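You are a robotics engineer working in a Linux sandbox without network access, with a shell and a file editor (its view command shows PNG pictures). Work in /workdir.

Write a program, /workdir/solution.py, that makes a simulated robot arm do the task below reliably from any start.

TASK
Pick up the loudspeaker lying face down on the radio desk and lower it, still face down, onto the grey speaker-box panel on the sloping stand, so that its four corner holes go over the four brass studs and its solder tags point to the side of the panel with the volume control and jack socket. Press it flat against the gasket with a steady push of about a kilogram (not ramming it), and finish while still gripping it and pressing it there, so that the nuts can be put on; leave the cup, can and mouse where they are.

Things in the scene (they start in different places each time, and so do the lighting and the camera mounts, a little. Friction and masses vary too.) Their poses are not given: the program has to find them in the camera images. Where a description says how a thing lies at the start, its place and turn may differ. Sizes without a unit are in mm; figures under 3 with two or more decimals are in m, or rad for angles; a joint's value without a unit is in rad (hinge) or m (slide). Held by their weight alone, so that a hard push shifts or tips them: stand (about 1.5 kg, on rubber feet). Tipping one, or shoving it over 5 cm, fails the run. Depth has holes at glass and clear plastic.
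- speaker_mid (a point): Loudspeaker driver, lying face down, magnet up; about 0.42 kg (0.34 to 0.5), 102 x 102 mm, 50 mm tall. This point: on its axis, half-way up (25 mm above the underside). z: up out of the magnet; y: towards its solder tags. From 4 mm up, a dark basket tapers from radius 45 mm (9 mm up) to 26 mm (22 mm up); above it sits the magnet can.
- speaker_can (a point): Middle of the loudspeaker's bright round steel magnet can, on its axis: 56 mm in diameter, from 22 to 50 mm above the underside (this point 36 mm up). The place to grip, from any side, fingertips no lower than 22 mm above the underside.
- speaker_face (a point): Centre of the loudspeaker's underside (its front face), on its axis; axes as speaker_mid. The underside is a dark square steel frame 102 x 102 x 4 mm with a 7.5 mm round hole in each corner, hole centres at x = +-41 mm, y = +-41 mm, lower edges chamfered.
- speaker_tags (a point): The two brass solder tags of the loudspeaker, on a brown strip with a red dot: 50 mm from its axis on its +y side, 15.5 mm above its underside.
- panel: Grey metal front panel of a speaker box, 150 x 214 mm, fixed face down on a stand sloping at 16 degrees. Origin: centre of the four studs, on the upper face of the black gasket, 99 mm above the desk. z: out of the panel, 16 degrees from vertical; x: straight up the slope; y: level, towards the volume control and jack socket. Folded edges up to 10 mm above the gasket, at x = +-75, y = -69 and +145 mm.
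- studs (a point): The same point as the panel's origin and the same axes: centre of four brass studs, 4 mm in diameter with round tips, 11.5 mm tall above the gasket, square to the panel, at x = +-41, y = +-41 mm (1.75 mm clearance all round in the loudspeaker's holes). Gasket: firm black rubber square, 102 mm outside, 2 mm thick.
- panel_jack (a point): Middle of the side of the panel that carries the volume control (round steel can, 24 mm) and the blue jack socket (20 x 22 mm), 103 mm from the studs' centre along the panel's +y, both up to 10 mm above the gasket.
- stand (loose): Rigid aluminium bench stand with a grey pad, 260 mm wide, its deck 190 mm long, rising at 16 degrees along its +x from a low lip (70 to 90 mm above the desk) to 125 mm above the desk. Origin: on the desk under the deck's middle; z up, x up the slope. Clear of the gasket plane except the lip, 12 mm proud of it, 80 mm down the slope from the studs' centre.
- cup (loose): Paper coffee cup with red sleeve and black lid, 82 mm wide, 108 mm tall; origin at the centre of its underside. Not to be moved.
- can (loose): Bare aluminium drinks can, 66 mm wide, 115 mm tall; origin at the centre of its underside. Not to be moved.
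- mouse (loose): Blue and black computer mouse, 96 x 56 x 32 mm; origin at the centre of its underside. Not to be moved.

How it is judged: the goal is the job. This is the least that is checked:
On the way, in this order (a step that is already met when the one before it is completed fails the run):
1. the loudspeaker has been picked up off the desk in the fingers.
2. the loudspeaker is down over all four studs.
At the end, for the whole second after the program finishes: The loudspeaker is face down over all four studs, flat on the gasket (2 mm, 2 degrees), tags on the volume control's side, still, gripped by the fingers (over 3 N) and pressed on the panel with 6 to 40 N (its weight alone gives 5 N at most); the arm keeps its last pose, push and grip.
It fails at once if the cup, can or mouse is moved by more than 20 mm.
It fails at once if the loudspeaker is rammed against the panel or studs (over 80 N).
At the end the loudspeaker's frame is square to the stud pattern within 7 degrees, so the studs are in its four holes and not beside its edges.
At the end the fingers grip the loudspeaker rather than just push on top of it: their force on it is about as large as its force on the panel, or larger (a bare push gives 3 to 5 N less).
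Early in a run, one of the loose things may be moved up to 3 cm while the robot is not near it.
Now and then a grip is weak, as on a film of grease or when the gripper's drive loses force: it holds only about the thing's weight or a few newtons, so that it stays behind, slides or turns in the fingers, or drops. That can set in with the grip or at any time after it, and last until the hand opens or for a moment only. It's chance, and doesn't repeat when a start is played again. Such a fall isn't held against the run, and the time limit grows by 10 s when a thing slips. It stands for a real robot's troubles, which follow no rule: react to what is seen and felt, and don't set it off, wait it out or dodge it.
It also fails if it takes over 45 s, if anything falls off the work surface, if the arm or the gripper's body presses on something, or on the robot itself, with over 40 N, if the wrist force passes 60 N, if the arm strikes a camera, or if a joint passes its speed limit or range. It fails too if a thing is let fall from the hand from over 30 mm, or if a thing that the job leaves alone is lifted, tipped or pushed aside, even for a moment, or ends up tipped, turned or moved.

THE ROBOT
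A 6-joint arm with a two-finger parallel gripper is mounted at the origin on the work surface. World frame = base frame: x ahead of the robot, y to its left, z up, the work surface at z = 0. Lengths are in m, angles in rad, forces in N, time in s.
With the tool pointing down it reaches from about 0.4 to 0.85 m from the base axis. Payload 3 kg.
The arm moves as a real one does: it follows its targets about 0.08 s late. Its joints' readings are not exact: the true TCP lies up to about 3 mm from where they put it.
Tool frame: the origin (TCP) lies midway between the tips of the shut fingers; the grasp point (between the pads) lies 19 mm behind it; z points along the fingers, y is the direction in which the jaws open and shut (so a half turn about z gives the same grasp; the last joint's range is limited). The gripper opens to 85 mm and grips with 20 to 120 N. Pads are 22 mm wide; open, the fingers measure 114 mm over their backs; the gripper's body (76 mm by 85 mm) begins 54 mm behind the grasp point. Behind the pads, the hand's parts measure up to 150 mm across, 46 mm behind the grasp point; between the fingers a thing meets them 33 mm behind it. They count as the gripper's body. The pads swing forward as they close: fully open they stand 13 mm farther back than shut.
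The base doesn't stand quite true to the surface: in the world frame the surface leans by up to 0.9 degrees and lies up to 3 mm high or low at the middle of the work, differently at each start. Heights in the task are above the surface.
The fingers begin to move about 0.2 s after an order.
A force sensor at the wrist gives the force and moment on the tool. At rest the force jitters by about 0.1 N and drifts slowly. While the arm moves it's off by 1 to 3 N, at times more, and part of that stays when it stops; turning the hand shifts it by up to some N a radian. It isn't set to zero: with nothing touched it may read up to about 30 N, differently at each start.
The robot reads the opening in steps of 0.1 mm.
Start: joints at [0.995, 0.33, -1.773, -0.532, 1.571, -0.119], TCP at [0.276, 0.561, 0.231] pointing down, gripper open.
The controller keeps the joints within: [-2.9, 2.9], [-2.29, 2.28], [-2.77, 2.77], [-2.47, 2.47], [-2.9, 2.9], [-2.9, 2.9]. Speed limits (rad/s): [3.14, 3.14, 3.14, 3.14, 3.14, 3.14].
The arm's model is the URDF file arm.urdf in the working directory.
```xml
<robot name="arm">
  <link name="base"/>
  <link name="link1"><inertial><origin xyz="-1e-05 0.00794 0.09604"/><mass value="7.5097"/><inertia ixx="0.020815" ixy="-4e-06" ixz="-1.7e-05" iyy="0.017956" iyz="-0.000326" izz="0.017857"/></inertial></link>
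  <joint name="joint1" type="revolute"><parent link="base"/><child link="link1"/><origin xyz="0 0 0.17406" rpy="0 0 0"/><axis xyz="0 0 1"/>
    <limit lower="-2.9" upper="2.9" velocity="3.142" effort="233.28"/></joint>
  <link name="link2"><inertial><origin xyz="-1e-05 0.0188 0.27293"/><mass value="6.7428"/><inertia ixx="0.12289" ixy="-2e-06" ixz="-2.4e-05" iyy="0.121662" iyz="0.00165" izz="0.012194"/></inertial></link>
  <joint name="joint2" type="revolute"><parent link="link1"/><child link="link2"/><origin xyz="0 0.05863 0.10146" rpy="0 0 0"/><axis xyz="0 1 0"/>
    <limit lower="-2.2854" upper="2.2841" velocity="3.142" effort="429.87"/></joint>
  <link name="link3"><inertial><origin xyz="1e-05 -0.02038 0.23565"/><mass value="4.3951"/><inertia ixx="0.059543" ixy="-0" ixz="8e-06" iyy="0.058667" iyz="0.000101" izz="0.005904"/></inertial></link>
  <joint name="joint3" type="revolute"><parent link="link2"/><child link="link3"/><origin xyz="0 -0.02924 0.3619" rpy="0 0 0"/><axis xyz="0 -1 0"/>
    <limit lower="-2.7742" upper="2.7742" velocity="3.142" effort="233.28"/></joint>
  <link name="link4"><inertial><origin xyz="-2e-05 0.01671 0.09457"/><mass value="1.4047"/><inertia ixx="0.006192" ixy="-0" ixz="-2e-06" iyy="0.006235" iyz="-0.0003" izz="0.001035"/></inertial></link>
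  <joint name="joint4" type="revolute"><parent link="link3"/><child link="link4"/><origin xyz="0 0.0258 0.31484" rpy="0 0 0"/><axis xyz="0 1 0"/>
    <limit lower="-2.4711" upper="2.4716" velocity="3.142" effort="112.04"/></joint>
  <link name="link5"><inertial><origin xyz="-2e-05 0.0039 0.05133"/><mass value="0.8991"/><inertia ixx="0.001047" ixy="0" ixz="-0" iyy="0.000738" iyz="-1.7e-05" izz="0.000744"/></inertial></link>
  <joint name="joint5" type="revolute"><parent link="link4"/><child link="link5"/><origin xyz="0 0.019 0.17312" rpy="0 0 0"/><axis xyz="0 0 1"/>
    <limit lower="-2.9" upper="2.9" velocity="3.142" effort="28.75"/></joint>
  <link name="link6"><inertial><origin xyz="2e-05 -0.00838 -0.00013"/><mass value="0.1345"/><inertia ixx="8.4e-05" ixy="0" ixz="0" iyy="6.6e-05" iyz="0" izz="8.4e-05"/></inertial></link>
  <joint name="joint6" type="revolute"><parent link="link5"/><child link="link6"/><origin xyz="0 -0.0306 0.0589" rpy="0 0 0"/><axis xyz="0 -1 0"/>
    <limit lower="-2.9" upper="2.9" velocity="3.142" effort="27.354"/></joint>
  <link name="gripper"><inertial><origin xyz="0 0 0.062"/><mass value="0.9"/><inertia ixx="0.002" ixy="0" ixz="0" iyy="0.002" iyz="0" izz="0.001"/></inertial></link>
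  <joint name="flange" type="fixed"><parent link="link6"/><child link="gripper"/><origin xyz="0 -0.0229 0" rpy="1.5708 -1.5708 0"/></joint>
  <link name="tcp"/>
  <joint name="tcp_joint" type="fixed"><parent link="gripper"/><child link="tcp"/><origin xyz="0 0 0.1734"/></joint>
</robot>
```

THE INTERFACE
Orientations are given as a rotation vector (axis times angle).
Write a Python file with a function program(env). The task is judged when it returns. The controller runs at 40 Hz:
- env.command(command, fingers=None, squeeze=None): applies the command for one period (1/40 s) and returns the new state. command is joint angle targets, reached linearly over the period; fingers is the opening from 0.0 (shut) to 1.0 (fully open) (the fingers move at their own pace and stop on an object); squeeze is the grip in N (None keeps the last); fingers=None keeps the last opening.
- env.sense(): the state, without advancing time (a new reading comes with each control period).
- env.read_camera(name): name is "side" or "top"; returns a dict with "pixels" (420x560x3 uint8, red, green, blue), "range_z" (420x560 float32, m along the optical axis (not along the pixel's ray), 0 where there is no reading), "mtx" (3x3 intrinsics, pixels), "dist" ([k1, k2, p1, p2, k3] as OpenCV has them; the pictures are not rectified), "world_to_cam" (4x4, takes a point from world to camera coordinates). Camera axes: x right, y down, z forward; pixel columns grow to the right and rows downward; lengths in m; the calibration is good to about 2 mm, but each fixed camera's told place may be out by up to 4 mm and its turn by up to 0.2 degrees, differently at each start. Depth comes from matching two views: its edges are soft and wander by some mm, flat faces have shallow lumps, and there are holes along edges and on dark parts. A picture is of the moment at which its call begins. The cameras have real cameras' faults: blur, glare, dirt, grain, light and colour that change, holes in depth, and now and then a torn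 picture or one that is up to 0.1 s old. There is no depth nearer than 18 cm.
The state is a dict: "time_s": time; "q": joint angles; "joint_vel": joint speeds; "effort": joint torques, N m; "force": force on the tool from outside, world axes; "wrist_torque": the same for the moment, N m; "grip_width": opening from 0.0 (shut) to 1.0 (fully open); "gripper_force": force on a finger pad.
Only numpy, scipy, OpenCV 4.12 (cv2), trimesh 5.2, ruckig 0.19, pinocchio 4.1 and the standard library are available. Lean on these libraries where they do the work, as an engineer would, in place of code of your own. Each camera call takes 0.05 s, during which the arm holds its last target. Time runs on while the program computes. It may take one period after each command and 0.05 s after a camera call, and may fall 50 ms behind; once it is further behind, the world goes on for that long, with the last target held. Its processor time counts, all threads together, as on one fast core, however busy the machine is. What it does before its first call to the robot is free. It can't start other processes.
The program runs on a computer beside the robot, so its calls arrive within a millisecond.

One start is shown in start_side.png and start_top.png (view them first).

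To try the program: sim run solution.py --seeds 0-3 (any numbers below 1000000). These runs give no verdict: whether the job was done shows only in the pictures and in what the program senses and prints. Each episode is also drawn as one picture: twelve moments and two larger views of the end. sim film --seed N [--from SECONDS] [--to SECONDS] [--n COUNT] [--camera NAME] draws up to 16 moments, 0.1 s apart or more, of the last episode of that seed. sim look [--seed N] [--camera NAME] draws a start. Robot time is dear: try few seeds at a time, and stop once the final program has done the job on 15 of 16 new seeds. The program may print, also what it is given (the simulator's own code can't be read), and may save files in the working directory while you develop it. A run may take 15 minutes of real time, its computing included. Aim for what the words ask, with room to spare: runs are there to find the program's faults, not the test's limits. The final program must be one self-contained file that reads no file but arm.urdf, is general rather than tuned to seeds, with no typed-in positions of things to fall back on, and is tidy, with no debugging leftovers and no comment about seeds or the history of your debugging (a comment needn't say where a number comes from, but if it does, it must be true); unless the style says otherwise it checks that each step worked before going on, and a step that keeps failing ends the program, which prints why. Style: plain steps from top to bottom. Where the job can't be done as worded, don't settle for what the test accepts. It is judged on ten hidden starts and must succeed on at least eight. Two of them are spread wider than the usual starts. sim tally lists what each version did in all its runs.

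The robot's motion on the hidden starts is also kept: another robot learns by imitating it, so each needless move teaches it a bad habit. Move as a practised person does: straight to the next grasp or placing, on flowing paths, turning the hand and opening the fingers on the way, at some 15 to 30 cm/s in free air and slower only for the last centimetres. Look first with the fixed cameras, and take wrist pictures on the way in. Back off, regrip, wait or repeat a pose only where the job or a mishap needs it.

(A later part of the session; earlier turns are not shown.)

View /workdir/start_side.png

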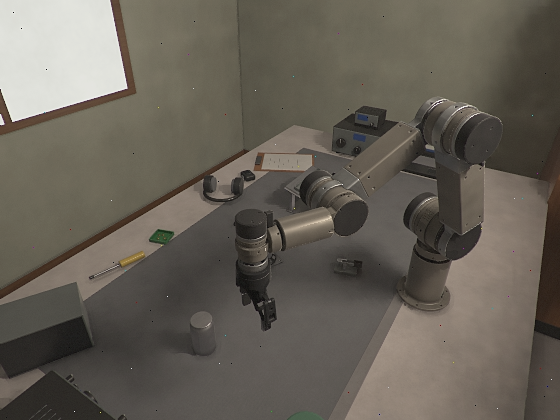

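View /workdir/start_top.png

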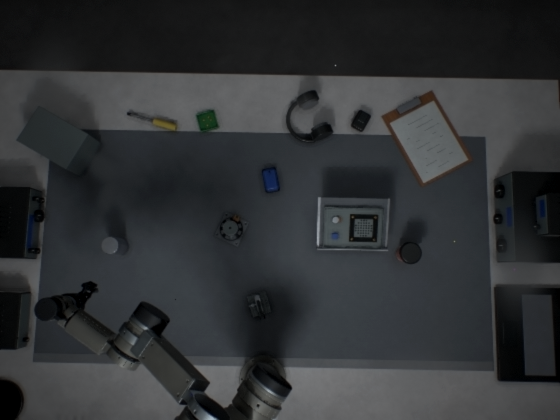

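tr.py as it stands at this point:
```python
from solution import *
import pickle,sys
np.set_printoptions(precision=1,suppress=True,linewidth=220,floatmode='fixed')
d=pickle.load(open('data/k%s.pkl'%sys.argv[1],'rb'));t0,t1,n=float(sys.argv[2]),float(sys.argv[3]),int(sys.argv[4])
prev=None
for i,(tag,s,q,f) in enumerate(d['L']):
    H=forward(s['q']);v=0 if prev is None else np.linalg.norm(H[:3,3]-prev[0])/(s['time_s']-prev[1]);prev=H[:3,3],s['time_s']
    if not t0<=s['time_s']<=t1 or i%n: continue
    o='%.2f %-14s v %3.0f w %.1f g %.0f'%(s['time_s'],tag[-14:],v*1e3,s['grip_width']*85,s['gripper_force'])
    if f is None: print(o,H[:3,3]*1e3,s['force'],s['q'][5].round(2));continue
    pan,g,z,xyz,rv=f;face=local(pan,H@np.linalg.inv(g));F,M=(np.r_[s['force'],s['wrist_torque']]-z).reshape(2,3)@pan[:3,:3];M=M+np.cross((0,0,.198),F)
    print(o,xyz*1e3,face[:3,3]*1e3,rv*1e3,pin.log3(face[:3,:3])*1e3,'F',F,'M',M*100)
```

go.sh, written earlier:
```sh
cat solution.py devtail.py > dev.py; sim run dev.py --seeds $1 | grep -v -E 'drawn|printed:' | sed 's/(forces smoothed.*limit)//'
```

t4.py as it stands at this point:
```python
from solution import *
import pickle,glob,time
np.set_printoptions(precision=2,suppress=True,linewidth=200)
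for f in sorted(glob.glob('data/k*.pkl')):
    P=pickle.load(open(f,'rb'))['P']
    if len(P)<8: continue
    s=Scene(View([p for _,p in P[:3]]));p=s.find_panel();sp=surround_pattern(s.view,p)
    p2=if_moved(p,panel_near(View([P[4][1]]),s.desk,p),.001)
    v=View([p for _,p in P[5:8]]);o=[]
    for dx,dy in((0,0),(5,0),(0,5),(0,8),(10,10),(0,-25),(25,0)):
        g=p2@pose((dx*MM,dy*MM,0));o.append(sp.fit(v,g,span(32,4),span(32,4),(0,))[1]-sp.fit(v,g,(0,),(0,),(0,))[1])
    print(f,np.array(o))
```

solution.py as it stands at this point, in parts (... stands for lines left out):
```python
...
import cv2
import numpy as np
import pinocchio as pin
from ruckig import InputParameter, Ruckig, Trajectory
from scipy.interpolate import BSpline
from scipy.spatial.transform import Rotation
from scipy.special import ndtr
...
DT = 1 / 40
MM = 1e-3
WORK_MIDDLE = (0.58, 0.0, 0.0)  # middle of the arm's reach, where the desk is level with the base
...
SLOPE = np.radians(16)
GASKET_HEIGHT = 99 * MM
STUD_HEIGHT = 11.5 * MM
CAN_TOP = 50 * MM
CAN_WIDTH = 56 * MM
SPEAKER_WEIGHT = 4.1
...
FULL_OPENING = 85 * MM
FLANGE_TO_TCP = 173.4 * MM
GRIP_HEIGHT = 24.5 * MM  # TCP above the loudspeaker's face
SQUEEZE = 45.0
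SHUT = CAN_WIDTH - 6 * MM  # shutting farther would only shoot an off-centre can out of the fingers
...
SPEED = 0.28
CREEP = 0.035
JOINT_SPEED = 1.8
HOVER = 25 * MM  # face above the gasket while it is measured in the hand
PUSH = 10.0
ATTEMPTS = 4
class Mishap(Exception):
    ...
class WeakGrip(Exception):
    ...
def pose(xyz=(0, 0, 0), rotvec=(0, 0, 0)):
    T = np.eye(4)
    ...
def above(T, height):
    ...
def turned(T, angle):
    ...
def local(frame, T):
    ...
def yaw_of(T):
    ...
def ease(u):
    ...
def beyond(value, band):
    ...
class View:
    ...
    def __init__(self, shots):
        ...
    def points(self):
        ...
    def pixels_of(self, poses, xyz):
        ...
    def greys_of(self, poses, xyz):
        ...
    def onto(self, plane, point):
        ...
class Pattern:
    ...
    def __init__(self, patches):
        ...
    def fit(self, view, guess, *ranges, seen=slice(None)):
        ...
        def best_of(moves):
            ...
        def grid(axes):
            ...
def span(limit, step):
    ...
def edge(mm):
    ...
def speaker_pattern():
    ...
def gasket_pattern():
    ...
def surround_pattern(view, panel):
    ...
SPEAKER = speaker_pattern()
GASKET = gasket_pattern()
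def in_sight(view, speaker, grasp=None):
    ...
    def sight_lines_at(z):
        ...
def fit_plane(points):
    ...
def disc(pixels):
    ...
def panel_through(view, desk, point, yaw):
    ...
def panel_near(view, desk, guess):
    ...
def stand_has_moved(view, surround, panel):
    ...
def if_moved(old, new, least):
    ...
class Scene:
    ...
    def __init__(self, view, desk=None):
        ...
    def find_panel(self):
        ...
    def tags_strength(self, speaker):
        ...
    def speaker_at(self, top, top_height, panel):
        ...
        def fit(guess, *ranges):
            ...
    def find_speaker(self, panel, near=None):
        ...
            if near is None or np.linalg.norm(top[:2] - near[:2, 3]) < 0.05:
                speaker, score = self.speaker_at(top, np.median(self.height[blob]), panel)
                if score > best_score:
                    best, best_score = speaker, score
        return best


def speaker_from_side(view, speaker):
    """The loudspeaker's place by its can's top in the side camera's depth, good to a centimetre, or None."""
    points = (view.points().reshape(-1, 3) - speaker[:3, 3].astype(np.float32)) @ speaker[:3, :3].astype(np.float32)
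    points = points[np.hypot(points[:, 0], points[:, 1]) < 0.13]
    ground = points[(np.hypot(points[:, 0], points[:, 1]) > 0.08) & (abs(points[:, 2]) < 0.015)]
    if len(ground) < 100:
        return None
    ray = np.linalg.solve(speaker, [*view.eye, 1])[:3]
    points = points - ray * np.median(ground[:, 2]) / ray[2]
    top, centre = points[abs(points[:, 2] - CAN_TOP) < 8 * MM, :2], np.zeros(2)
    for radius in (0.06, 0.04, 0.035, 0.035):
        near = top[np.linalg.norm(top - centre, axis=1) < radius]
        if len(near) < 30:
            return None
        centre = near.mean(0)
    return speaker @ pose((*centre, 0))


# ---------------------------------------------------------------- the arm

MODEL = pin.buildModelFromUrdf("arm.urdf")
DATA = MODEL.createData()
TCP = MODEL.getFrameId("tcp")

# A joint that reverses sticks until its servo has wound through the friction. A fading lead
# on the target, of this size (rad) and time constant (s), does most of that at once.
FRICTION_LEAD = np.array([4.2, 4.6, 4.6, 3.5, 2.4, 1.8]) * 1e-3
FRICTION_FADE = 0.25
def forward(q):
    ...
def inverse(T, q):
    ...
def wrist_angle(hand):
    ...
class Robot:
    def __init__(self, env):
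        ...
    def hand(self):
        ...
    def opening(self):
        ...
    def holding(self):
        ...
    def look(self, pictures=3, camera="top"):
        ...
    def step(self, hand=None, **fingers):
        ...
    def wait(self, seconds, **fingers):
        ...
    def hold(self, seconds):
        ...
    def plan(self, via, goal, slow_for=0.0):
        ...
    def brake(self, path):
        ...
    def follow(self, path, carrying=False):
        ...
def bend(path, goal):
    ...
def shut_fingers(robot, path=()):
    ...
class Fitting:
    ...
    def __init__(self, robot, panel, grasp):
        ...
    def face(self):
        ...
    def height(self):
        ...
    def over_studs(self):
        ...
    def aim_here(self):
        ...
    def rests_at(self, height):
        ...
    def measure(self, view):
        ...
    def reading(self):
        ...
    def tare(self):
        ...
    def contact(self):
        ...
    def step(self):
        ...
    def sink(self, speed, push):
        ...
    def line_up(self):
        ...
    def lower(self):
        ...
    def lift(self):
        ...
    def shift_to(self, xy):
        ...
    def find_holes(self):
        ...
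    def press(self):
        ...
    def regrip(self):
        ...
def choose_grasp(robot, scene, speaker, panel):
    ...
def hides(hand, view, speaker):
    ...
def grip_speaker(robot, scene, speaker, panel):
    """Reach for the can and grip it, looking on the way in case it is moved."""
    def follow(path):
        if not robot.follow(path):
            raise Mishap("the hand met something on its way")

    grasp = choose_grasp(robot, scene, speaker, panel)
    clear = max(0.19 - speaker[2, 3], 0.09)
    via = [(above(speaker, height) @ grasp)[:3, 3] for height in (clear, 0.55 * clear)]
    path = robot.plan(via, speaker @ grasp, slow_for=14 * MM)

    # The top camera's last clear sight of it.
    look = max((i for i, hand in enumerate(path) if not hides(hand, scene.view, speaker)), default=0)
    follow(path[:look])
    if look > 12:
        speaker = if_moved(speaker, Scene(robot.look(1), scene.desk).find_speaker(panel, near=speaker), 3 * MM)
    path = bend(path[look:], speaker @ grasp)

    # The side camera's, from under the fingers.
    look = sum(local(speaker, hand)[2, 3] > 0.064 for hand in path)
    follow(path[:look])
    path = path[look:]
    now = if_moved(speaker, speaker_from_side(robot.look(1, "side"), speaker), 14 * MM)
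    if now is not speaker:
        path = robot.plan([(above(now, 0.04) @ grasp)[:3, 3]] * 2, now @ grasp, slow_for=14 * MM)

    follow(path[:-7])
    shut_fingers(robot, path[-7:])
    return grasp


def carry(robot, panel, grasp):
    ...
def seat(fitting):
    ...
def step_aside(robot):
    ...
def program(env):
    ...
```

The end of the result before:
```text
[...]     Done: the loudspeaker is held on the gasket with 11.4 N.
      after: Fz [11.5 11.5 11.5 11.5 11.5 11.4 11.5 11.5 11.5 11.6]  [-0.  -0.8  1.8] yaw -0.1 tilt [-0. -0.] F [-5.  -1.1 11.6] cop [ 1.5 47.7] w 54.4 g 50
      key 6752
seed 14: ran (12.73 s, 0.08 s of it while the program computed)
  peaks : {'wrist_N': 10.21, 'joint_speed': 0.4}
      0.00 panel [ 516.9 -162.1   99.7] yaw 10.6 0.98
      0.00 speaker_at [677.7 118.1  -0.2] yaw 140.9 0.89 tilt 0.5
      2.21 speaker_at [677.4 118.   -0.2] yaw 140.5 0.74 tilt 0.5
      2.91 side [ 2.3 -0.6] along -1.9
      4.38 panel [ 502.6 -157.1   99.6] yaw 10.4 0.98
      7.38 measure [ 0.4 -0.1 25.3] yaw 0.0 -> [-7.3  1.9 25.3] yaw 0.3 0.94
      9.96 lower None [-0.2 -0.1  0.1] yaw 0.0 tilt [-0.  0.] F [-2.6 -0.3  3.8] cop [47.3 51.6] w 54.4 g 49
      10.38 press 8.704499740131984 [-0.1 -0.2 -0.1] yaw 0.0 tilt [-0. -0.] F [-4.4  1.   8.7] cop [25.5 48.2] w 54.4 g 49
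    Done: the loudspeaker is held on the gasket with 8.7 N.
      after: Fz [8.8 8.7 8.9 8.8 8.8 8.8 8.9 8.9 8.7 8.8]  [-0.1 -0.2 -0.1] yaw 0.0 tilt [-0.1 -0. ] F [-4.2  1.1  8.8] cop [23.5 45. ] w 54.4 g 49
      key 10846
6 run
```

```bash
cd /workdir; cat > sv.py <<'E'
from solution import *
import pickle,sys
cols=[]
for k in sys.argv[1:]:
    k,i=(k.split(':')+[0])[:2];sh,S=pickle.load(open('data/k%s.pkl'%k,'rb'))['sides'][int(i)];v=View([sh]);P=(v.points()-S[:3,3])@S[:3,:3]
    u,w=v.pixels_of(S[None],np.array([[0,0,.05]]));u,w=int(u[0,0]),int(w[0,0]);r=32
    a=cv2.resize(cv2.normalize(v.rgb[w-r:w+r,u-r:u+r],None,0,255,cv2.NORM_MINMAX).astype('uint8')[:,:,::-1],(320,320),interpolation=cv2.INTER_CUBIC);cv2.drawMarker(a,(162,162),(0,0,255),0,8)
    h=P[w-r:w+r,u-r:u+r,2];b=cv2.applyColorMap(np.clip((np.nan_to_num(h)+.01)/.09*255,0,255).astype('uint8'),20);b[np.isnan(h)]=0;b=cv2.resize(b,(320,320),interpolation=0)
    c=np.zeros((320,320,3),'uint8');Q=P[w-r:w+r,u-r:u+r].reshape(-1,3);Q=Q[np.isfinite(Q[:,0])];lut=cv2.applyColorMap(np.arange(256,dtype='uint8')[None],20)[0]
    e=np.linalg.solve(S,[*v.eye,1])[:2];e/=np.linalg.norm(e)
    for p in Q[np.argsort(Q[:,2])]:
        if p[2]<.065: cv2.circle(c,(int(160+(p[1]*e[0]-p[0]*e[1])*2000),int(160+p[:2]@e*2000)),2,lut[int(np.clip((p[2]+.01)/.09*255,0,255))].tolist(),-1)
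    cv2.circle(c,(160,160),56,(255,255,255));cols.append(np.vstack([a,b,c]))
cv2.imwrite('pics/t.png',np.hstack(cols))
E
python sv.py 8696 2549 648 8780 6752 6752:1 10846
```

View /workdir/pics/t.png

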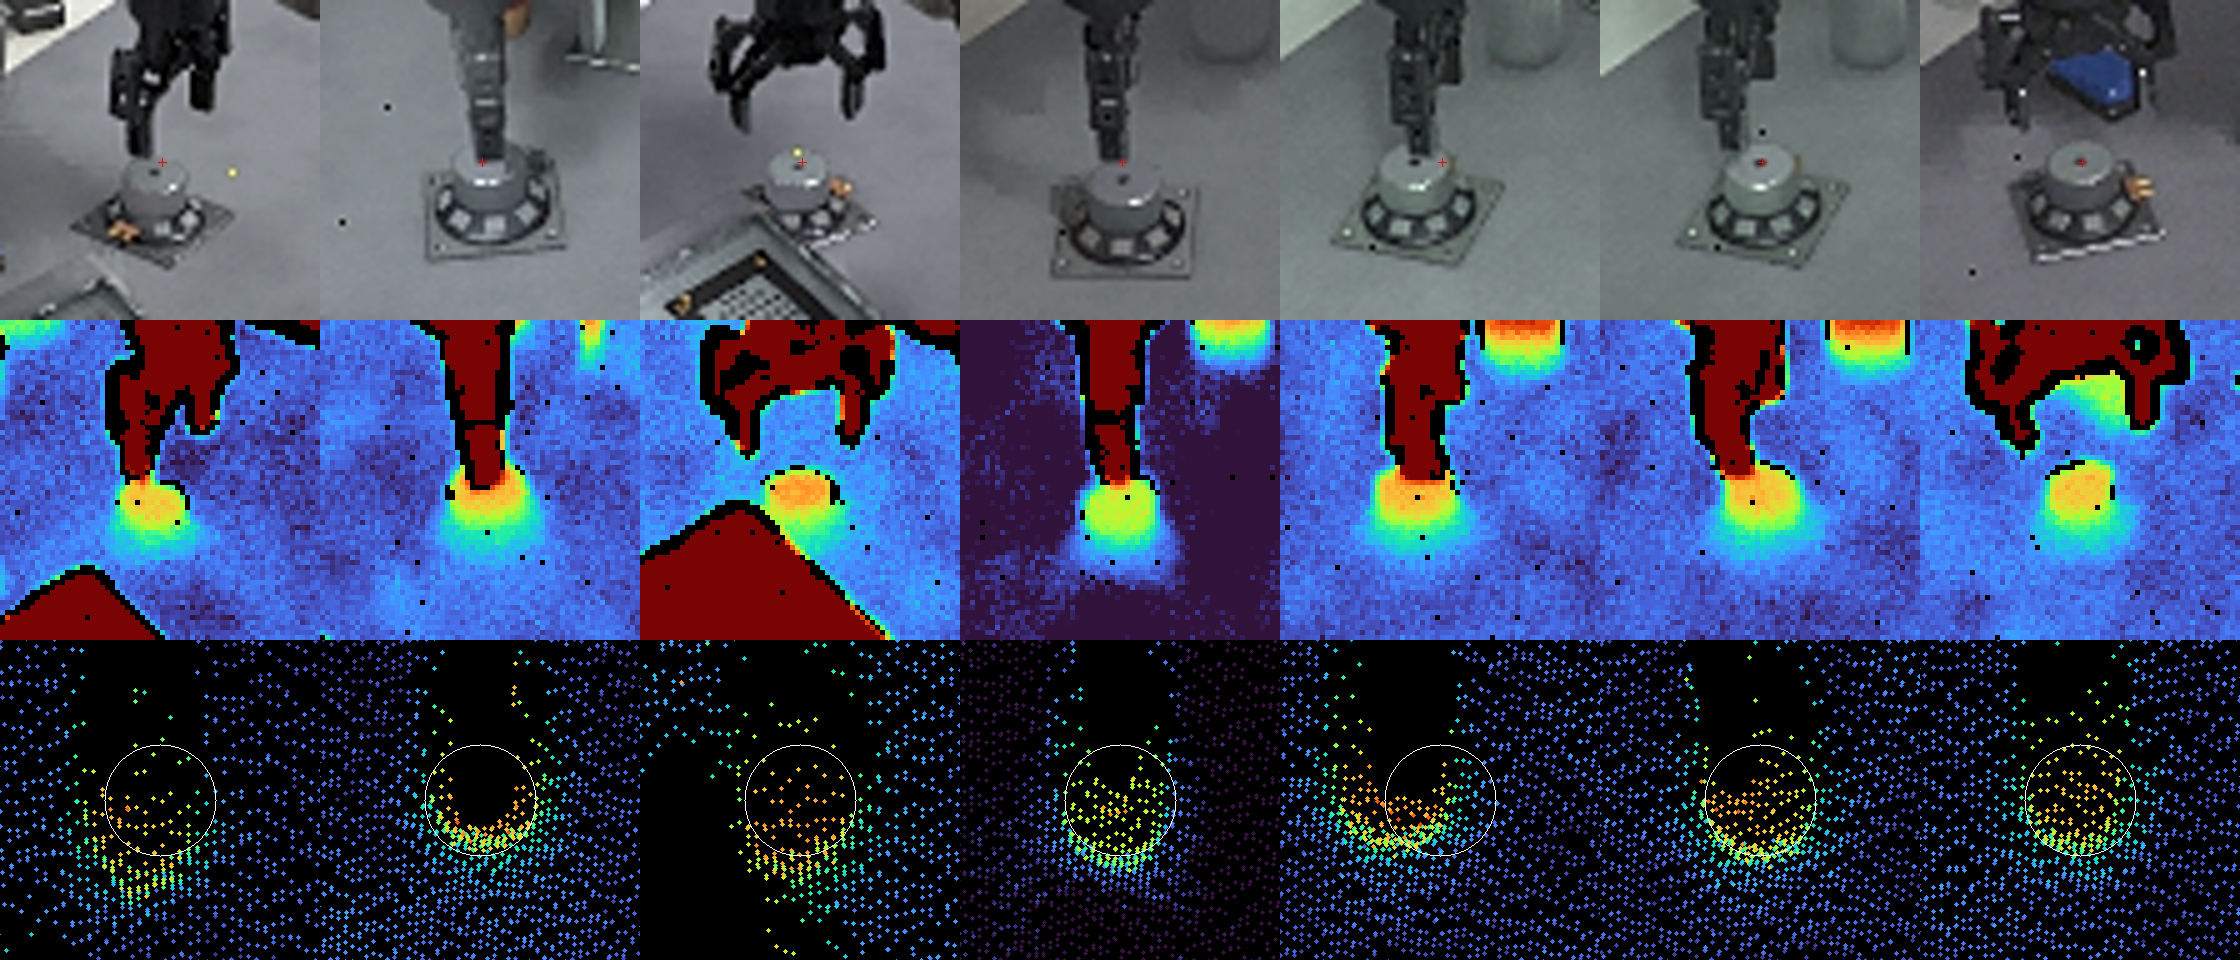

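```bash
cd /workdir; python - <<'E'
s=open('solution.py').read()
def cut(a,b,new):
    global s
    i=s.index(a);j=s.index(b,i);s=s[:i]+new+s[j:]
cut("def speaker_from_side","# ---------------------------------------------------------------- the arm",'''def speaker_from_side(view, speaker):
    """The loudspeaker's place by its can's outline in the side camera's depth, to some 5 mm, or None."""
    eye = np.linalg.solve(speaker, [*view.eye, 1])
    facing = turned(speaker, np.arctan2(eye[1], eye[0]))
    x, y, z = cv2.transform(view.points(), np.linalg.inv(facing)[:3]).reshape(-1, 3).T
    r = np.hypot(x, y)
    ground = (r > 0.08) & (r < 0.13) & (abs(z) < 0.02)
    if ground.sum() < 100:
        return None
    z = z - np.median(z[ground])
    can = (r < 0.065) & (z > 0.034) & (z < 0.06)
    if can.sum() < 60:
        return None
    can &= np.hypot(x - np.median(x[can]), y - np.median(y[can])) < 0.04
    left, right = np.percentile(y[can], [5, 95])
    if not 0.65 * CAN_WIDTH < right - left < 1.1 * CAN_WIDTH:
        return None
    found = speaker.copy()
    found[:, 3] = facing @ (np.percentile(x[can], 90) - 26 * MM, (left + right) / 2, 0, 1)
    return found


''')
s=s.replace('"side"), speaker), 14 * MM)','"side"), speaker), 12 * MM)')
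open('solution.py','w').write(s)
E
cat > t5.py <<'E'
from solution import *
import pickle,glob
np.set_printoptions(precision=1,suppress=True)
for f in sorted(glob.glob('data/k*.pkl')):
    for sh,S in pickle.load(open(f,'rb')).get('sides') or []:
        v=View([sh]);r=speaker_from_side(v,S);e=v.eye[:2]-S[:2,3];e/=np.linalg.norm(e)
        if r is None: print(f,None);continue
        d=(r-S)[:2,3]*1e3;print(f,d,'along %.1f across %.1f'%(d@e,d@[-e[1],e[0]]))
E
python t5.py
```

```text
data/k10846.pkl [ 5.3 -1.9] along -4.8 across -2.8
data/k2549.pkl [ 0.2 -4.9] along -4.0 across 2.9
data/k648.pkl [-2.8  7.9] along 8.2 across -1.7
data/k6752.pkl [19.8 12.2] along -4.5 across -22.9
data/k6752.pkl [1.3 1.1] along -0.1 across -1.7
data/k8696.pkl [ 0.7 20. ] along 16.4 across -11.5
data/k8780.pkl [-0.5  4.2] along 3.5 across -2.4
data/k8780.pkl [0.3 3. ] along 2.1 across -2.2
data/k8780.pkl [1.7 4.2] along 2.1 across -4.1
data/k8780.pkl [-1.8  3.9] along 4.1 across -1.2
```

```bash
cd /workdir; python - <<'E'
s=open('solution.py').read()
a='''    if now is not speaker:
'''
assert a in s
s=s.replace(a,a+"        now[:3, 3] += 0.15 * (speaker[:3, 3] - now[:3, 3])  # part of the difference is the cameras' error\n")
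open('solution.py','w').write(s)
E
sed -i 's/| sed/| grep -v -E "lower None|  0.00 |Done" | sed/' go.sh; sh go.sh 9,12,15-20
```

```text
seed 9: ran (12.97 s, 0.12 s of it while the program computed)
  peaks : {'wrist_N': 12.23, 'joint_speed': 0.43}
      2.00 speaker_at [664.5 224.2  -2.1] yaw -145.1 0.72 tilt 0.6
      2.70 side [-0.5  4.2] along 3.5
      4.17 panel [ 510.  -244.9  101. ] yaw 7.9 0.98
      8.05 measure [ 0.6  1.3 25. ] yaw 0.2 -> [ 8.2  1.3 25. ] yaw -0.2 0.93
      10.62 press 9.216609007955736 [ 0.  -0.2  2.1] yaw 0.0 tilt [-0. -0.] F [-5.1  1.5  9.2] cop [15.1 48.2] w 54.4 g 49
      after: Fz [9.2 9.3 9.3 9.3 9.2 9.2 9.2 9.2 9.4 9.3]  [ 0.  -0.2  2.1] yaw 0.0 tilt [-0. -0.] F [-5.1  1.5  9.3] cop [18.7 48.1] w 54.4 g 49
      key 8780
seed 12: ran (13.17 s, 0.14 s of it while the program computed)
  peaks : {'wrist_N': 19.44, 'joint_speed': 0.45}
      1.97 speaker_at [675.7 218.1  -0. ] yaw -162.4 0.77 tilt 0.7
      2.67 side [20.5 11.3] along -5.6
      4.39 panel [ 639.5 -216.3  100.8] yaw -8.9 0.97
      8.17 measure [-0.1  0.6 25.1] yaw 0.0 -> [-1.3  1.7 25.1] yaw 0.5 0.95
      10.82 press 12.42912605609675 [ 0.2 -0.1  1.8] yaw -0.0 tilt [-0. -0.] F [-5.  -1.4 12.4] cop [ 4.1 40.8] w 54.4 g 50
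      after: Fz [12.4 12.5 12.4 12.4 12.4 12.4 12.5 12.6 12.5 12.4]  [ 0.2 -0.1  1.7] yaw -0.0 tilt [-0. -0.] F [-5.  -1.3 12.4] cop [ 4.8 38.9] w 54.4 g 50
      key 6752
seed 15: ran (13.69 s, 0.12 s of it while the program computed)
  peaks : {'wrist_N': 19.43, 'joint_speed': 0.32}
      3.07 speaker_at [ 556.8 -228.4   -3. ] yaw -112.6 0.83 tilt 0.8
      3.87 side [-3.9  3.3] along 4.7
      5.34 panel [483.3 134.5 100.7] yaw -13.0 0.98
      8.27 measure [ 1.2 -0.4 25.3] yaw -0.1 -> [-0.8 -0.  25.3] yaw 0.3 0.85
      11.34 press 9.704929659823554 [-0.1  0.2 -0.6] yaw 0.0 tilt [ 0.1 -0. ] F [-8.2 -1.8  9.7] cop [ 31.5 -34.4] w 54.3 g 49
      after: Fz [9.8 9.8 9.8 9.7 9.8 9.7 9.7 9.8 9.8 9.7]  [-0.1  0.2 -0.6] yaw 0.0 tilt [ 0.1 -0. ] F [-8.1 -1.8  9.7] cop [ 33.  -33.7] w 54.3 g 49
      key 3917
seed 16: ran (14.21 s, 0.31 s of it while the program computed)
  peaks : {'wrist_N': 15.27, 'joint_speed': 0.37}
      2.38 speaker_at [667.3 175.4  -1.6] yaw 114.0 0.78 tilt 0.5
      3.08 side [10.  2.] along -4.9
      4.56 panel [ 606.2 -381.4  102.2] yaw -4.4 0.98
      8.08 measure [-0.2 -0.1 25.2] yaw -0.1 -> [ 0.5 -6.4 25.2] yaw -0.2 0.90
      11.86 press 10.595057909283094 [ 0.3 -0.2 -0.8] yaw 0.0 tilt [-0.1 -0.1] F [-4.5  3.  10.6] cop [ 7.  57.2] w 54.6 g 49
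      after: Fz [10.6 10.6 10.6 10.6 10.5 10.7 10.6 10.6 10.6 10.6]  [ 0.3 -0.2 -0.8] yaw 0.0 tilt [-0.1 -0.1] F [-4.6  3.  10.6] cop [ 8.4 56.1] w 54.6 g 49
      key 9591
seed 17: ran (15.26 s, 0.08 s of it while the program computed)
  peaks : {'wrist_N': 9.84, 'joint_speed': 0.24}
      3.03 speaker_at [ 553.3 -278.7   -3.8] yaw -41.4 0.87 tilt 0.8
      3.88 side [11.  -9.5] along -13.4
      5.58 panel [627.8 101.5 100.5] yaw -3.8 0.99
      8.41 measure [-0.2 -0.3 25.2] yaw 0.0 -> [-10.2   3.2  25.2] yaw -0.5 0.84
      12.91 press 10.131294469966942 [ 0.5  0.1 -1.7] yaw 0.0 tilt [ 0.  -0.1] F [-5.8 -1.  10.1] cop [  6.3 -23.8] w 54.4 g 49
      after: Fz [10.1 10.1 10.  10.1 10.1 10.2 10.2 10.2 10.1 10. ]  [ 0.5  0.1 -1.7] yaw 0.0 tilt [ 0.  -0.1] F [-5.9 -1.1 10. ] cop [ 10.8 -23.2] w 54.4 g 49
      key 22076
seed 18: ran (12.39 s, 0.09 s of it while the program computed)
  peaks : {'wrist_N': 10.3, 'joint_speed': 0.24}
      1.67 speaker_at [564.2 235.5   0.9] yaw 53.4 0.71 tilt 0.8
      2.32 side [0.7 1.2] along 0.5
      3.79 panel [ 631.9 -259.9   98.5] yaw -11.9 0.99
      6.97 measure [-0.1  0.7 25.1] yaw 0.1 -> [-3.   1.7 25.1] yaw -0.2 0.92
      10.04 press 9.653845269338994 [ 0.3 -0.1  1.4] yaw 0.0 tilt [ 0.  -0.1] F [-4.4  1.2  9.7] cop [ 4.2 22.2] w 54.4 g 50
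      after: Fz [9.6 9.7 9.5 9.6 9.6 9.6 9.5 9.6 9.5 9.5]  [ 0.3 -0.2  1.4] yaw 0.0 tilt [ 0.  -0.1] F [-4.5  1.3  9.5] cop [ 4.9 20.4] w 54.4 g 50
      key 9375
seed 19: ran (13.01 s, 0.11 s of it while the program computed)
  peaks : {'wrist_N': 10.67, 'joint_speed': 0.49}
      2.36 speaker_at [631.2 249.5   2.6] yaw -134.2 0.74 tilt 0.7
      3.11 side [ 5.4 -7.3] along -9.0
      4.58 panel [ 458.4 -142.7   96.7] yaw -12.3 0.98
      7.98 measure [ 0.3 -0.4 25.3] yaw -0.1 -> [ 2.5  3.2 25.3] yaw 0.0 0.81
      10.66 press 8.581579300367835 [0.2 0.  1.6] yaw 0.0 tilt [ 0.  -0.1] F [-4.4 -0.2  8.6] cop [17.  39.4] w 54.4 g 49
      after: Fz [8.6 8.5 8.5 8.5 8.5 8.5 8.6 8.5 8.5 8.6]  [ 0.2 -0.   1.5] yaw 0.0 tilt [ 0.  -0.1] F [-4.4 -0.1  8.6] cop [15.8 36.8] w 54.4 g 49
      key 7069
seed 20: ran (12.47 s, 0.3 s of it while the program computed)
  peaks : {'wrist_N': 15.79, 'joint_speed': 0.44}
      1.90 speaker_at [536.2 298.1  -4.2] yaw -67.2 0.79 tilt 0.9
      2.62 side [8.8 1.3] along -4.7
      4.10 panel [ 492.  -306.4  102.3] yaw 0.7 0.99
      7.80 measure [-0.6 -0.3 25.2] yaw -0.0 -> [-7.3 -5.9 25.2] yaw 0.3 0.90
      10.12 press 10.886940898096439 [ 0.3 -0.2  3.8] yaw 0.0 tilt [-0.1 -0. ] F [-2.4  3.8 10.9] cop [-2.9 64.3] w 54.0 g 53
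      after: Fz [10.9 10.9 10.9 10.8 10.9 10.8 11.  10.9 11.  10.9]  [ 0.2 -0.2  3.8] yaw 0.0 tilt [-0. -0.] F [-2.5  3.8 10.9] cop [-1.6 64.7] w 54.0 g 53
      key 18722
8 run
```

```bash
cd /workdir; python tr.py 22076 9 13 5 | cut -c1-6,15-20,40-;python tr.py 9591 8.6 12 6 | cut -c1-6,15-20,40-; python tr.py 18722 4 8 1 | awk '{print $1,$6,$8}' | uniq -f1 | head -20
cat solution.py devtail.py > dbg.py; cat >> dbg.py <<'E'
_p2=program
def program(env):
    _p2(env);f=_cur['f'];f.aim_here();r0=pin.log3(f.face[:3,:3]);F,M=f.contact();sg=np.sign(M[0]);o=[]
    for i in range(120):
        f.rotvec[0]+=sg*.008*DT;f.xyz[2]-=.045*.008*DT;f.sink(.002,10);F,M=f.contact()
        if i%6==0:o.append('%.2f:%.0f(%.0fN)'%(np.degrees(pin.log3(f.face[:3,:3])-r0)[0],M[0]/max(F[2],1)*1e3,F[2]))
        if sg*M[0]<0 and F[2]>5: break
    print('ROLL',*o)
E
sim run dbg.py --seeds 20,16,14,9 | grep -E 'ROLL|seed.*ran|Mishap|slides'
```

```text
9.06 link   -2.6  0.9 19.0] [-3.8  2.0 20.8] [-0.0  0.0 -2.3] [-0.4 -2.7 -4.1] F [ 0.6 -0.3 -0.1] M [ 5.6 11.4  0.5]
9.18 link   -0.4  0.2 17.1] [-1.3  0.3 18.5] [-0.0  0.0 -0.4] [-1.4 -1.2 -1.9] F [ 0.1  0.1 -0.2] M [-6.3  0.1  0.7]
9.31 t/sink  0.0  0.0 15.4] [-0.0 -0.5 16.4] [-0.0  0.0  0.0] [-1.8 -0.2 -0.7] F [ 0.2 -0.4 -0.1] M [ 0.8  0.3 -1.1]
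9.43 t/sink  0.0  0.0 13.9] [-0.7 -0.1 14.2] [-0.0  0.0  0.0] [-0.7  2.7 -0.3] F [-0.3 -0.2 -0.3] M [ 0.2 -1.6  0.2]
9.56 t/sink  0.0  0.0 12.4] [-0.2 -0.1 13.1] [-0.0  0.0  0.0] [-0.5  0.8 -0.3] F [-0.2 -0.1 -0.1] M [ 0.6 -3.4  2.0]
9.68 t/sink  0.0  0.0 10.9] [-0.1 -0.1 11.7] [-0.0  0.0  0.0] [-0.5  0.5 -0.3] F [-0.3 -0.1 -0.2] M [ 2.4 -7.2  0.2]
9.81 t/sink 0.0 0.0 9.4] [-0.1  0.0 10.3] [-0.0  0.0  0.0] [-0.4  0.2 -0.3] F [-0.2 -0.1 -0.3] M [ 3.9 -4.9 -0.4]
9.93 t/sink 0.0 0.0 7.9] [-0.0 -0.0  8.8] [-0.0  0.0  0.0] [-0.4  0.0  0.8] F [-0.1 -0.1  0.0] M [ 2.1 -3.9  1.0]
10.06 r/sink[0.0 0.0 6.4] [-0.1  0.1  7.3] [-0.0  0.0  0.0] [-0.4  0.1  0.8] F [-0.2 -0.0  0.1] M [-1.4 -4.8  0.0]
10.18 r/sink[0.0 0.0 4.9] [-0.1  0.4  5.8] [-0.0  0.0  0.0] [0.8 0.1 0.9] F [-0.4  0.1  0.2] M [-0.2 -9.3  1.5]
10.31 r/sink[0.0 0.0 3.7] [-0.1  0.4  4.4] [-0.0  0.0  0.0] [0.8 0.1 0.9] F [-0.1  0.2  0.0] M [-4.1 -1.5  1.4]
10.43 r/sink[0.0 0.0 2.7] [-0.1  0.4  3.2] [-0.0  0.0  0.0] [0.7 0.2 0.8] F [-0.0  0.0  0.1] M [ 0.3 -1.7  1.9]
10.56 r/sink[0.0 0.0 1.8] [-0.0  0.0  2.3] [-0.0  0.0  0.0] [0.6 0.1 0.2] F [ 0.2 -0.5 -0.2] M [8.3 5.8 1.5]
10.68 r/sink[0.0 0.0 1.2] [-0.0 -0.1  1.5] [-0.0  0.0  0.0] [0.5 0.2 0.1] F [-0.2 -0.0 -0.2] M [ 2.0 -3.9  2.2]
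10.81 r/sink[0.0 0.0 0.6] [-0.1 -0.0  0.9] [-0.0  0.0  0.0] [0.5 0.2 0.1] F [-0.0  0.1 -0.2] M [-0.3  0.2  2.1]
10.93 r/sink[ 0.0  0.0 -0.1] [-0.0  0.0  0.3] [-0.0  0.0  0.0] [0.5 0.1 0.2] F [-0.1 -0.1 -0.2] M [ 4.8 -2.5  3.3]
11.06 r/sink[ 0.0  0.0 -0.7] [-0.0  0.0 -0.3] [-0.0  0.0  0.0] [0.6 0.1 0.2] F [ 0.2  0.1 -0.1] M [-1.6  3.7  0.7]
11.18 r/sink[ 0.0  0.0 -1.3] [-0.0  0.0 -1.0] [-0.0  0.0  0.0] [0.5 0.2 0.1] F [-0.0 -0.1 -0.1] M [0.7 0.8 0.9]
11.31 r/sink[ 0.0  0.0 -1.9] [-0.0  0.0 -1.5] [-0.0  0.0  0.0] [0.5 0.1 0.2] F [0.2 0.2 0.7] M [-4.3  1.4  2.8]
11.43 s/hold[ 0.0  0.0 -2.2] [ 0.2  0.1 -1.7] [-0.0  0.0  0.0] [ 0.6 -0.9  0.1] F [-5.0 -0.5  8.8] M [-19.3  -3.1  -4.6]
11.56 s/hold[ 0.0  0.0 -2.2] [ 0.2  0.1 -1.7] [-0.0  0.0  0.0] [ 0.6 -0.9  0.2] F [-4.6 -0.4  8.0] M [-19.4  -2.1  -5.3]
11.68 s/hold[ 0.0  0.0 -2.2] [ 0.3  0.1 -1.6] [-0.0  0.0  0.0] [ 0.7 -1.2  0.1] F [-2.5 -0.3  4.3] M [-13.9   0.1  -9.5]
11.81 s/sink[ 0.3  0.1 -1.9] [ 0.3  0.1 -1.6] [ 0.7 -1.1  0.1] [ 0.6 -1.2  0.1] F [-2.5 -0.3  4.3] M [-14.3   1.7  -8.9]
11.93 s/hold[ 0.3  0.1 -2.1] [ 0.3  0.1 -1.7] [ 0.7 -1.1  0.1] [ 0.7 -1.5  0.1] F [-4.9 -0.6 10.8] M [-20.2  -2.6  -8.1]
12.06 s/hold[ 0.3  0.1 -2.1] [ 0.4  0.1 -1.7] [ 0.7 -1.1  0.1] [ 0.7 -1.7  0.2] F [-3.6 -0.4  8.0] M [-21.8   3.5  -5.3]
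12.18 s/hold[ 0.3  0.1 -2.1] [ 0.4  0.1 -1.6] [ 0.7 -1.1  0.1] [ 0.7 -1.8  0.1] F [-3.6 -0.5  7.9] M [-19.8   1.9  -7.1]
12.31 s/sink[ 0.4  0.1 -1.7] [ 0.4  0.1 -1.7] [ 0.7 -1.7  0.2] [ 0.7 -1.8  0.1] F [-3.6 -0.4  7.9] M [-22.1   5.3  -5.9]
12.43 s/sink[ 0.4  0.1 -1.9] [ 0.4  0.1 -1.7] [ 0.7 -1.7  0.2] [ 0.7 -1.7  0.2] F [-3.7 -0.3  7.9] M [-24.1   4.1  -6.7]
12.56 s/sink[ 0.4  0.1 -2.1] [ 0.5  0.1 -1.7] [ 0.7 -1.7  0.2] [ 0.7 -2.2  0.2] F [-5.5 -0.6 10.3] M [-24.0  -4.1  -7.7]
12.68 s/hold[ 0.4  0.1 -2.1] [ 0.5  0.1 -1.7] [ 0.7 -1.7  0.2] [ 0.8 -2.6  0.1] F [-5.9 -1.0 10.2] M [-22.6   0.7  -4.5]
12.81 s/hold[ 0.4  0.1 -2.1] [ 0.5  0.1 -1.7] [ 0.7 -1.7  0.2] [ 0.8 -2.5  0.1] F [-5.8 -1.0 10.2] M [-20.5   0.4  -3.5]
8.73 link    0.2 -1.7 19.0] [ 0.7 -2.8 20.4] [ 0.0  0.0 -0.5] [ 0.2 -0.9  0.3] F [-0.1 -0.1 -0.2] M [ 1.0 -0.6  0.3]
8.88 link    0.0 -0.1 16.8] [ 0.4 -0.3 17.9] [ 0.0  0.0 -0.0] [ 1.2 -0.9  0.7] F [0.4 0.2 0.1] M [-2.4  9.4 -2.1]
9.03 t/sink  0.0  0.0 14.8] [ 0.2  0.4 15.7] [0.0 0.0 0.0] [ 1.5 -0.9  0.4] F [0.1 0.4 0.1] M [-4.3  1.7  0.4]
9.18 t/sink  0.0  0.0 13.0] [-0.8  0.1 13.4] [0.0 0.0 0.0] [ 0.9  0.9 -0.4] F [-0.3  0.1  0.1] M [-1.1 -7.1  0.6]
9.33 t/sink -0.0  0.0 11.2] [ 0.0  0.2 12.1] [0.0 0.0 0.0] [ 0.4 -0.2  0.2] F [-0.2 -0.3  0.5] M [ 3.7 -2.2  0.4]
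9.48 t/sink -0.0  0.0  9.4] [-0.0 -0.1 10.4] [0.0 0.0 0.0] [ 0.3 -0.3 -0.1] F [-0.4 -0.6  0.2] M [ 6.3 -4.1  1.5]
9.63 t/sink -0.0  0.0  7.6] [-0.0 -0.1  8.5] [0.0 0.0 0.0] [-0.3  0.2  0.1] F [-0.5 -0.4  0.1] M [ 3.7 -6.1 -1.4]
9.78 t/sink -0.0  0.0  5.8] [-0.2 -0.4  6.8] [0.0 0.0 0.0] [-0.5  0.2 -0.3] F [-0.2 -0.1  0.2] M [ 3.0 -2.6  0.2]
9.93 t/sink -0.0  0.0  4.1] [-0.0 -0.1  4.9] [0.0 0.0 0.0] [-0.2  0.2 -0.0] F [-0.1 -0.2  0.4] M [ 4.2 -1.6 -0.5]
10.08 r/sink[-0.0  0.0  2.8] [-0.2 -0.2  3.4] [0.0 0.0 0.0] [-0.2  0.2  0.1] F [-0.2 -0.0  0.0] M [ 1.2 -4.6  0.8]
10.23 r/sink[-0.0  0.0  1.8] [-0.0  0.1  2.3] [0.0 0.0 0.0] [-0.0  0.1 -0.6] F [-0.3  0.1 -0.2] M [-0.9 -5.8  0.6]
10.38 r/sink[-0.0  0.0  1.1] [-0.0  0.0  1.4] [0.0 0.0 0.0] [-0.0  0.1 -0.4] F [-0.4 -0.0 -0.1] M [ 0.4 -4.6  1.8]
10.53 r/sink[-0.0  0.0  0.3] [-0.1 -0.1  0.7] [0.0 0.0 0.0] [-0.0  0.1 -0.4] F [-0.2  0.3 -0.0] M [-3.3 -3.2  1.0]
10.68 r/sink[-0.0  0.0 -0.4] [-0.2 -0.2 -0.1] [0.0 0.0 0.0] [-0.0  0.1 -0.4] F [-0.1  0.2  0.0] M [-4.4  1.4 -0.6]
10.83 r/sink[-0.0  0.0 -1.2] [-0.0 -0.0 -0.7] [0.0 0.0 0.0] [-0.2 -0.2  0.1] F [-1.7 -2.1  5.0] M [17.4 -2.7  5.5]
10.98 s/hold[-0.0  0.0 -1.3] [ 0.2 -0.2 -0.8] [0.0 0.0 0.0] [-0.5 -0.7  0.3] F [-3.3  1.6  6.6] M [31.0 -8.0 16.6]
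11.13 s/hold[-0.0  0.0 -1.3] [ 0.2 -0.1 -0.8] [0.0 0.0 0.0] [-0.5 -0.8  0.3] F [-3.2  1.6  6.5] M [29.2 -5.0 15.6]
11.28 s/sink[ 0.2 -0.2 -0.9] [ 0.2 -0.1 -0.8] [-0.5 -0.7  0.3] [-0.5 -0.8  0.3] F [-3.3  1.6  6.4] M [31.2 -7.4 15.7]
11.43 s/sink[ 0.2 -0.2 -1.2] [ 0.2 -0.1 -0.8] [-0.5 -0.7  0.3] [-0.5 -0.7  0.3] F [-3.3  1.5  6.4] M [32.5 -7.9 17.0]
11.58 s/hold[ 0.2 -0.2 -1.3] [ 0.4 -0.2 -0.8] [-0.5 -0.7  0.3] [-0.9 -1.5  0.4] F [-4.5  3.1 10.6] M [ 53.8 -10.7  20.6]
11.73 s/hold[ 0.2 -0.2 -1.3] [ 0.4 -0.2 -0.9] [-0.5 -0.7  0.3] [-0.9 -1.4  0.5] F [-4.6  3.0 10.5] M [52.0 -8.9 20.6]
4.00 61.6 0
4.03 59.6 0
4.05 57.5 0
4.08 55.6 4
4.10 54.6 46
4.17 54.6 45
4.28 54.4 48
5.55 54.4 47
5.58 54.4 43
5.60 54.0 53
5.62 54.0 52
seed 20: ran (15.57 s, 0.29 s of it while the program computed)
    ROLL 0.00:19(12N) -0.00:23(6N) -0.03:54(4N) -0.03:28(12N) -0.03:26(12N) -0.03:20(12N) -0.04:28(6N) 0.04:14(17N) 0.08:7(30N)
seed 16: ran (15.93 s, 0.26 s of it while the program computed)
    ROLL 0.00:55(10N) 0.00:54(10N) -0.00:51(10N) -0.00:54(10N) -0.00:49(10N) -0.01:3(1N) 0.16:49(13N) 0.19:45(20N) 0.21:40(26N) 0.25:36(30N) 0.34:29(21N) 0.44:12(18N)
seed 14: ran (14.41 s, 0.11 s of it while the program computed)
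    ROLL 0.00:49(9N) 0.00:47(9N) 0.00:46(9N) 0.00:44(9N) -0.00:49(9N) -0.02:29(3N) 0.07:39(20N) 0.10:36(29N) 0.16:32(24N) 0.31:29(19N) 0.46:14(15N)
seed 9: ran (14.57 s, 0.1 s of it while the program computed)
    ROLL -0.00:49(9N) 0.00:53(9N) -0.00:53(9N) 0.00:54(9N) -0.00:55(9N) -0.08:41(1N) 0.03:40(22N) 0.06:38(31N) 0.16:34(22N) 0.32:24(18N) 0.41:14(15N)
```

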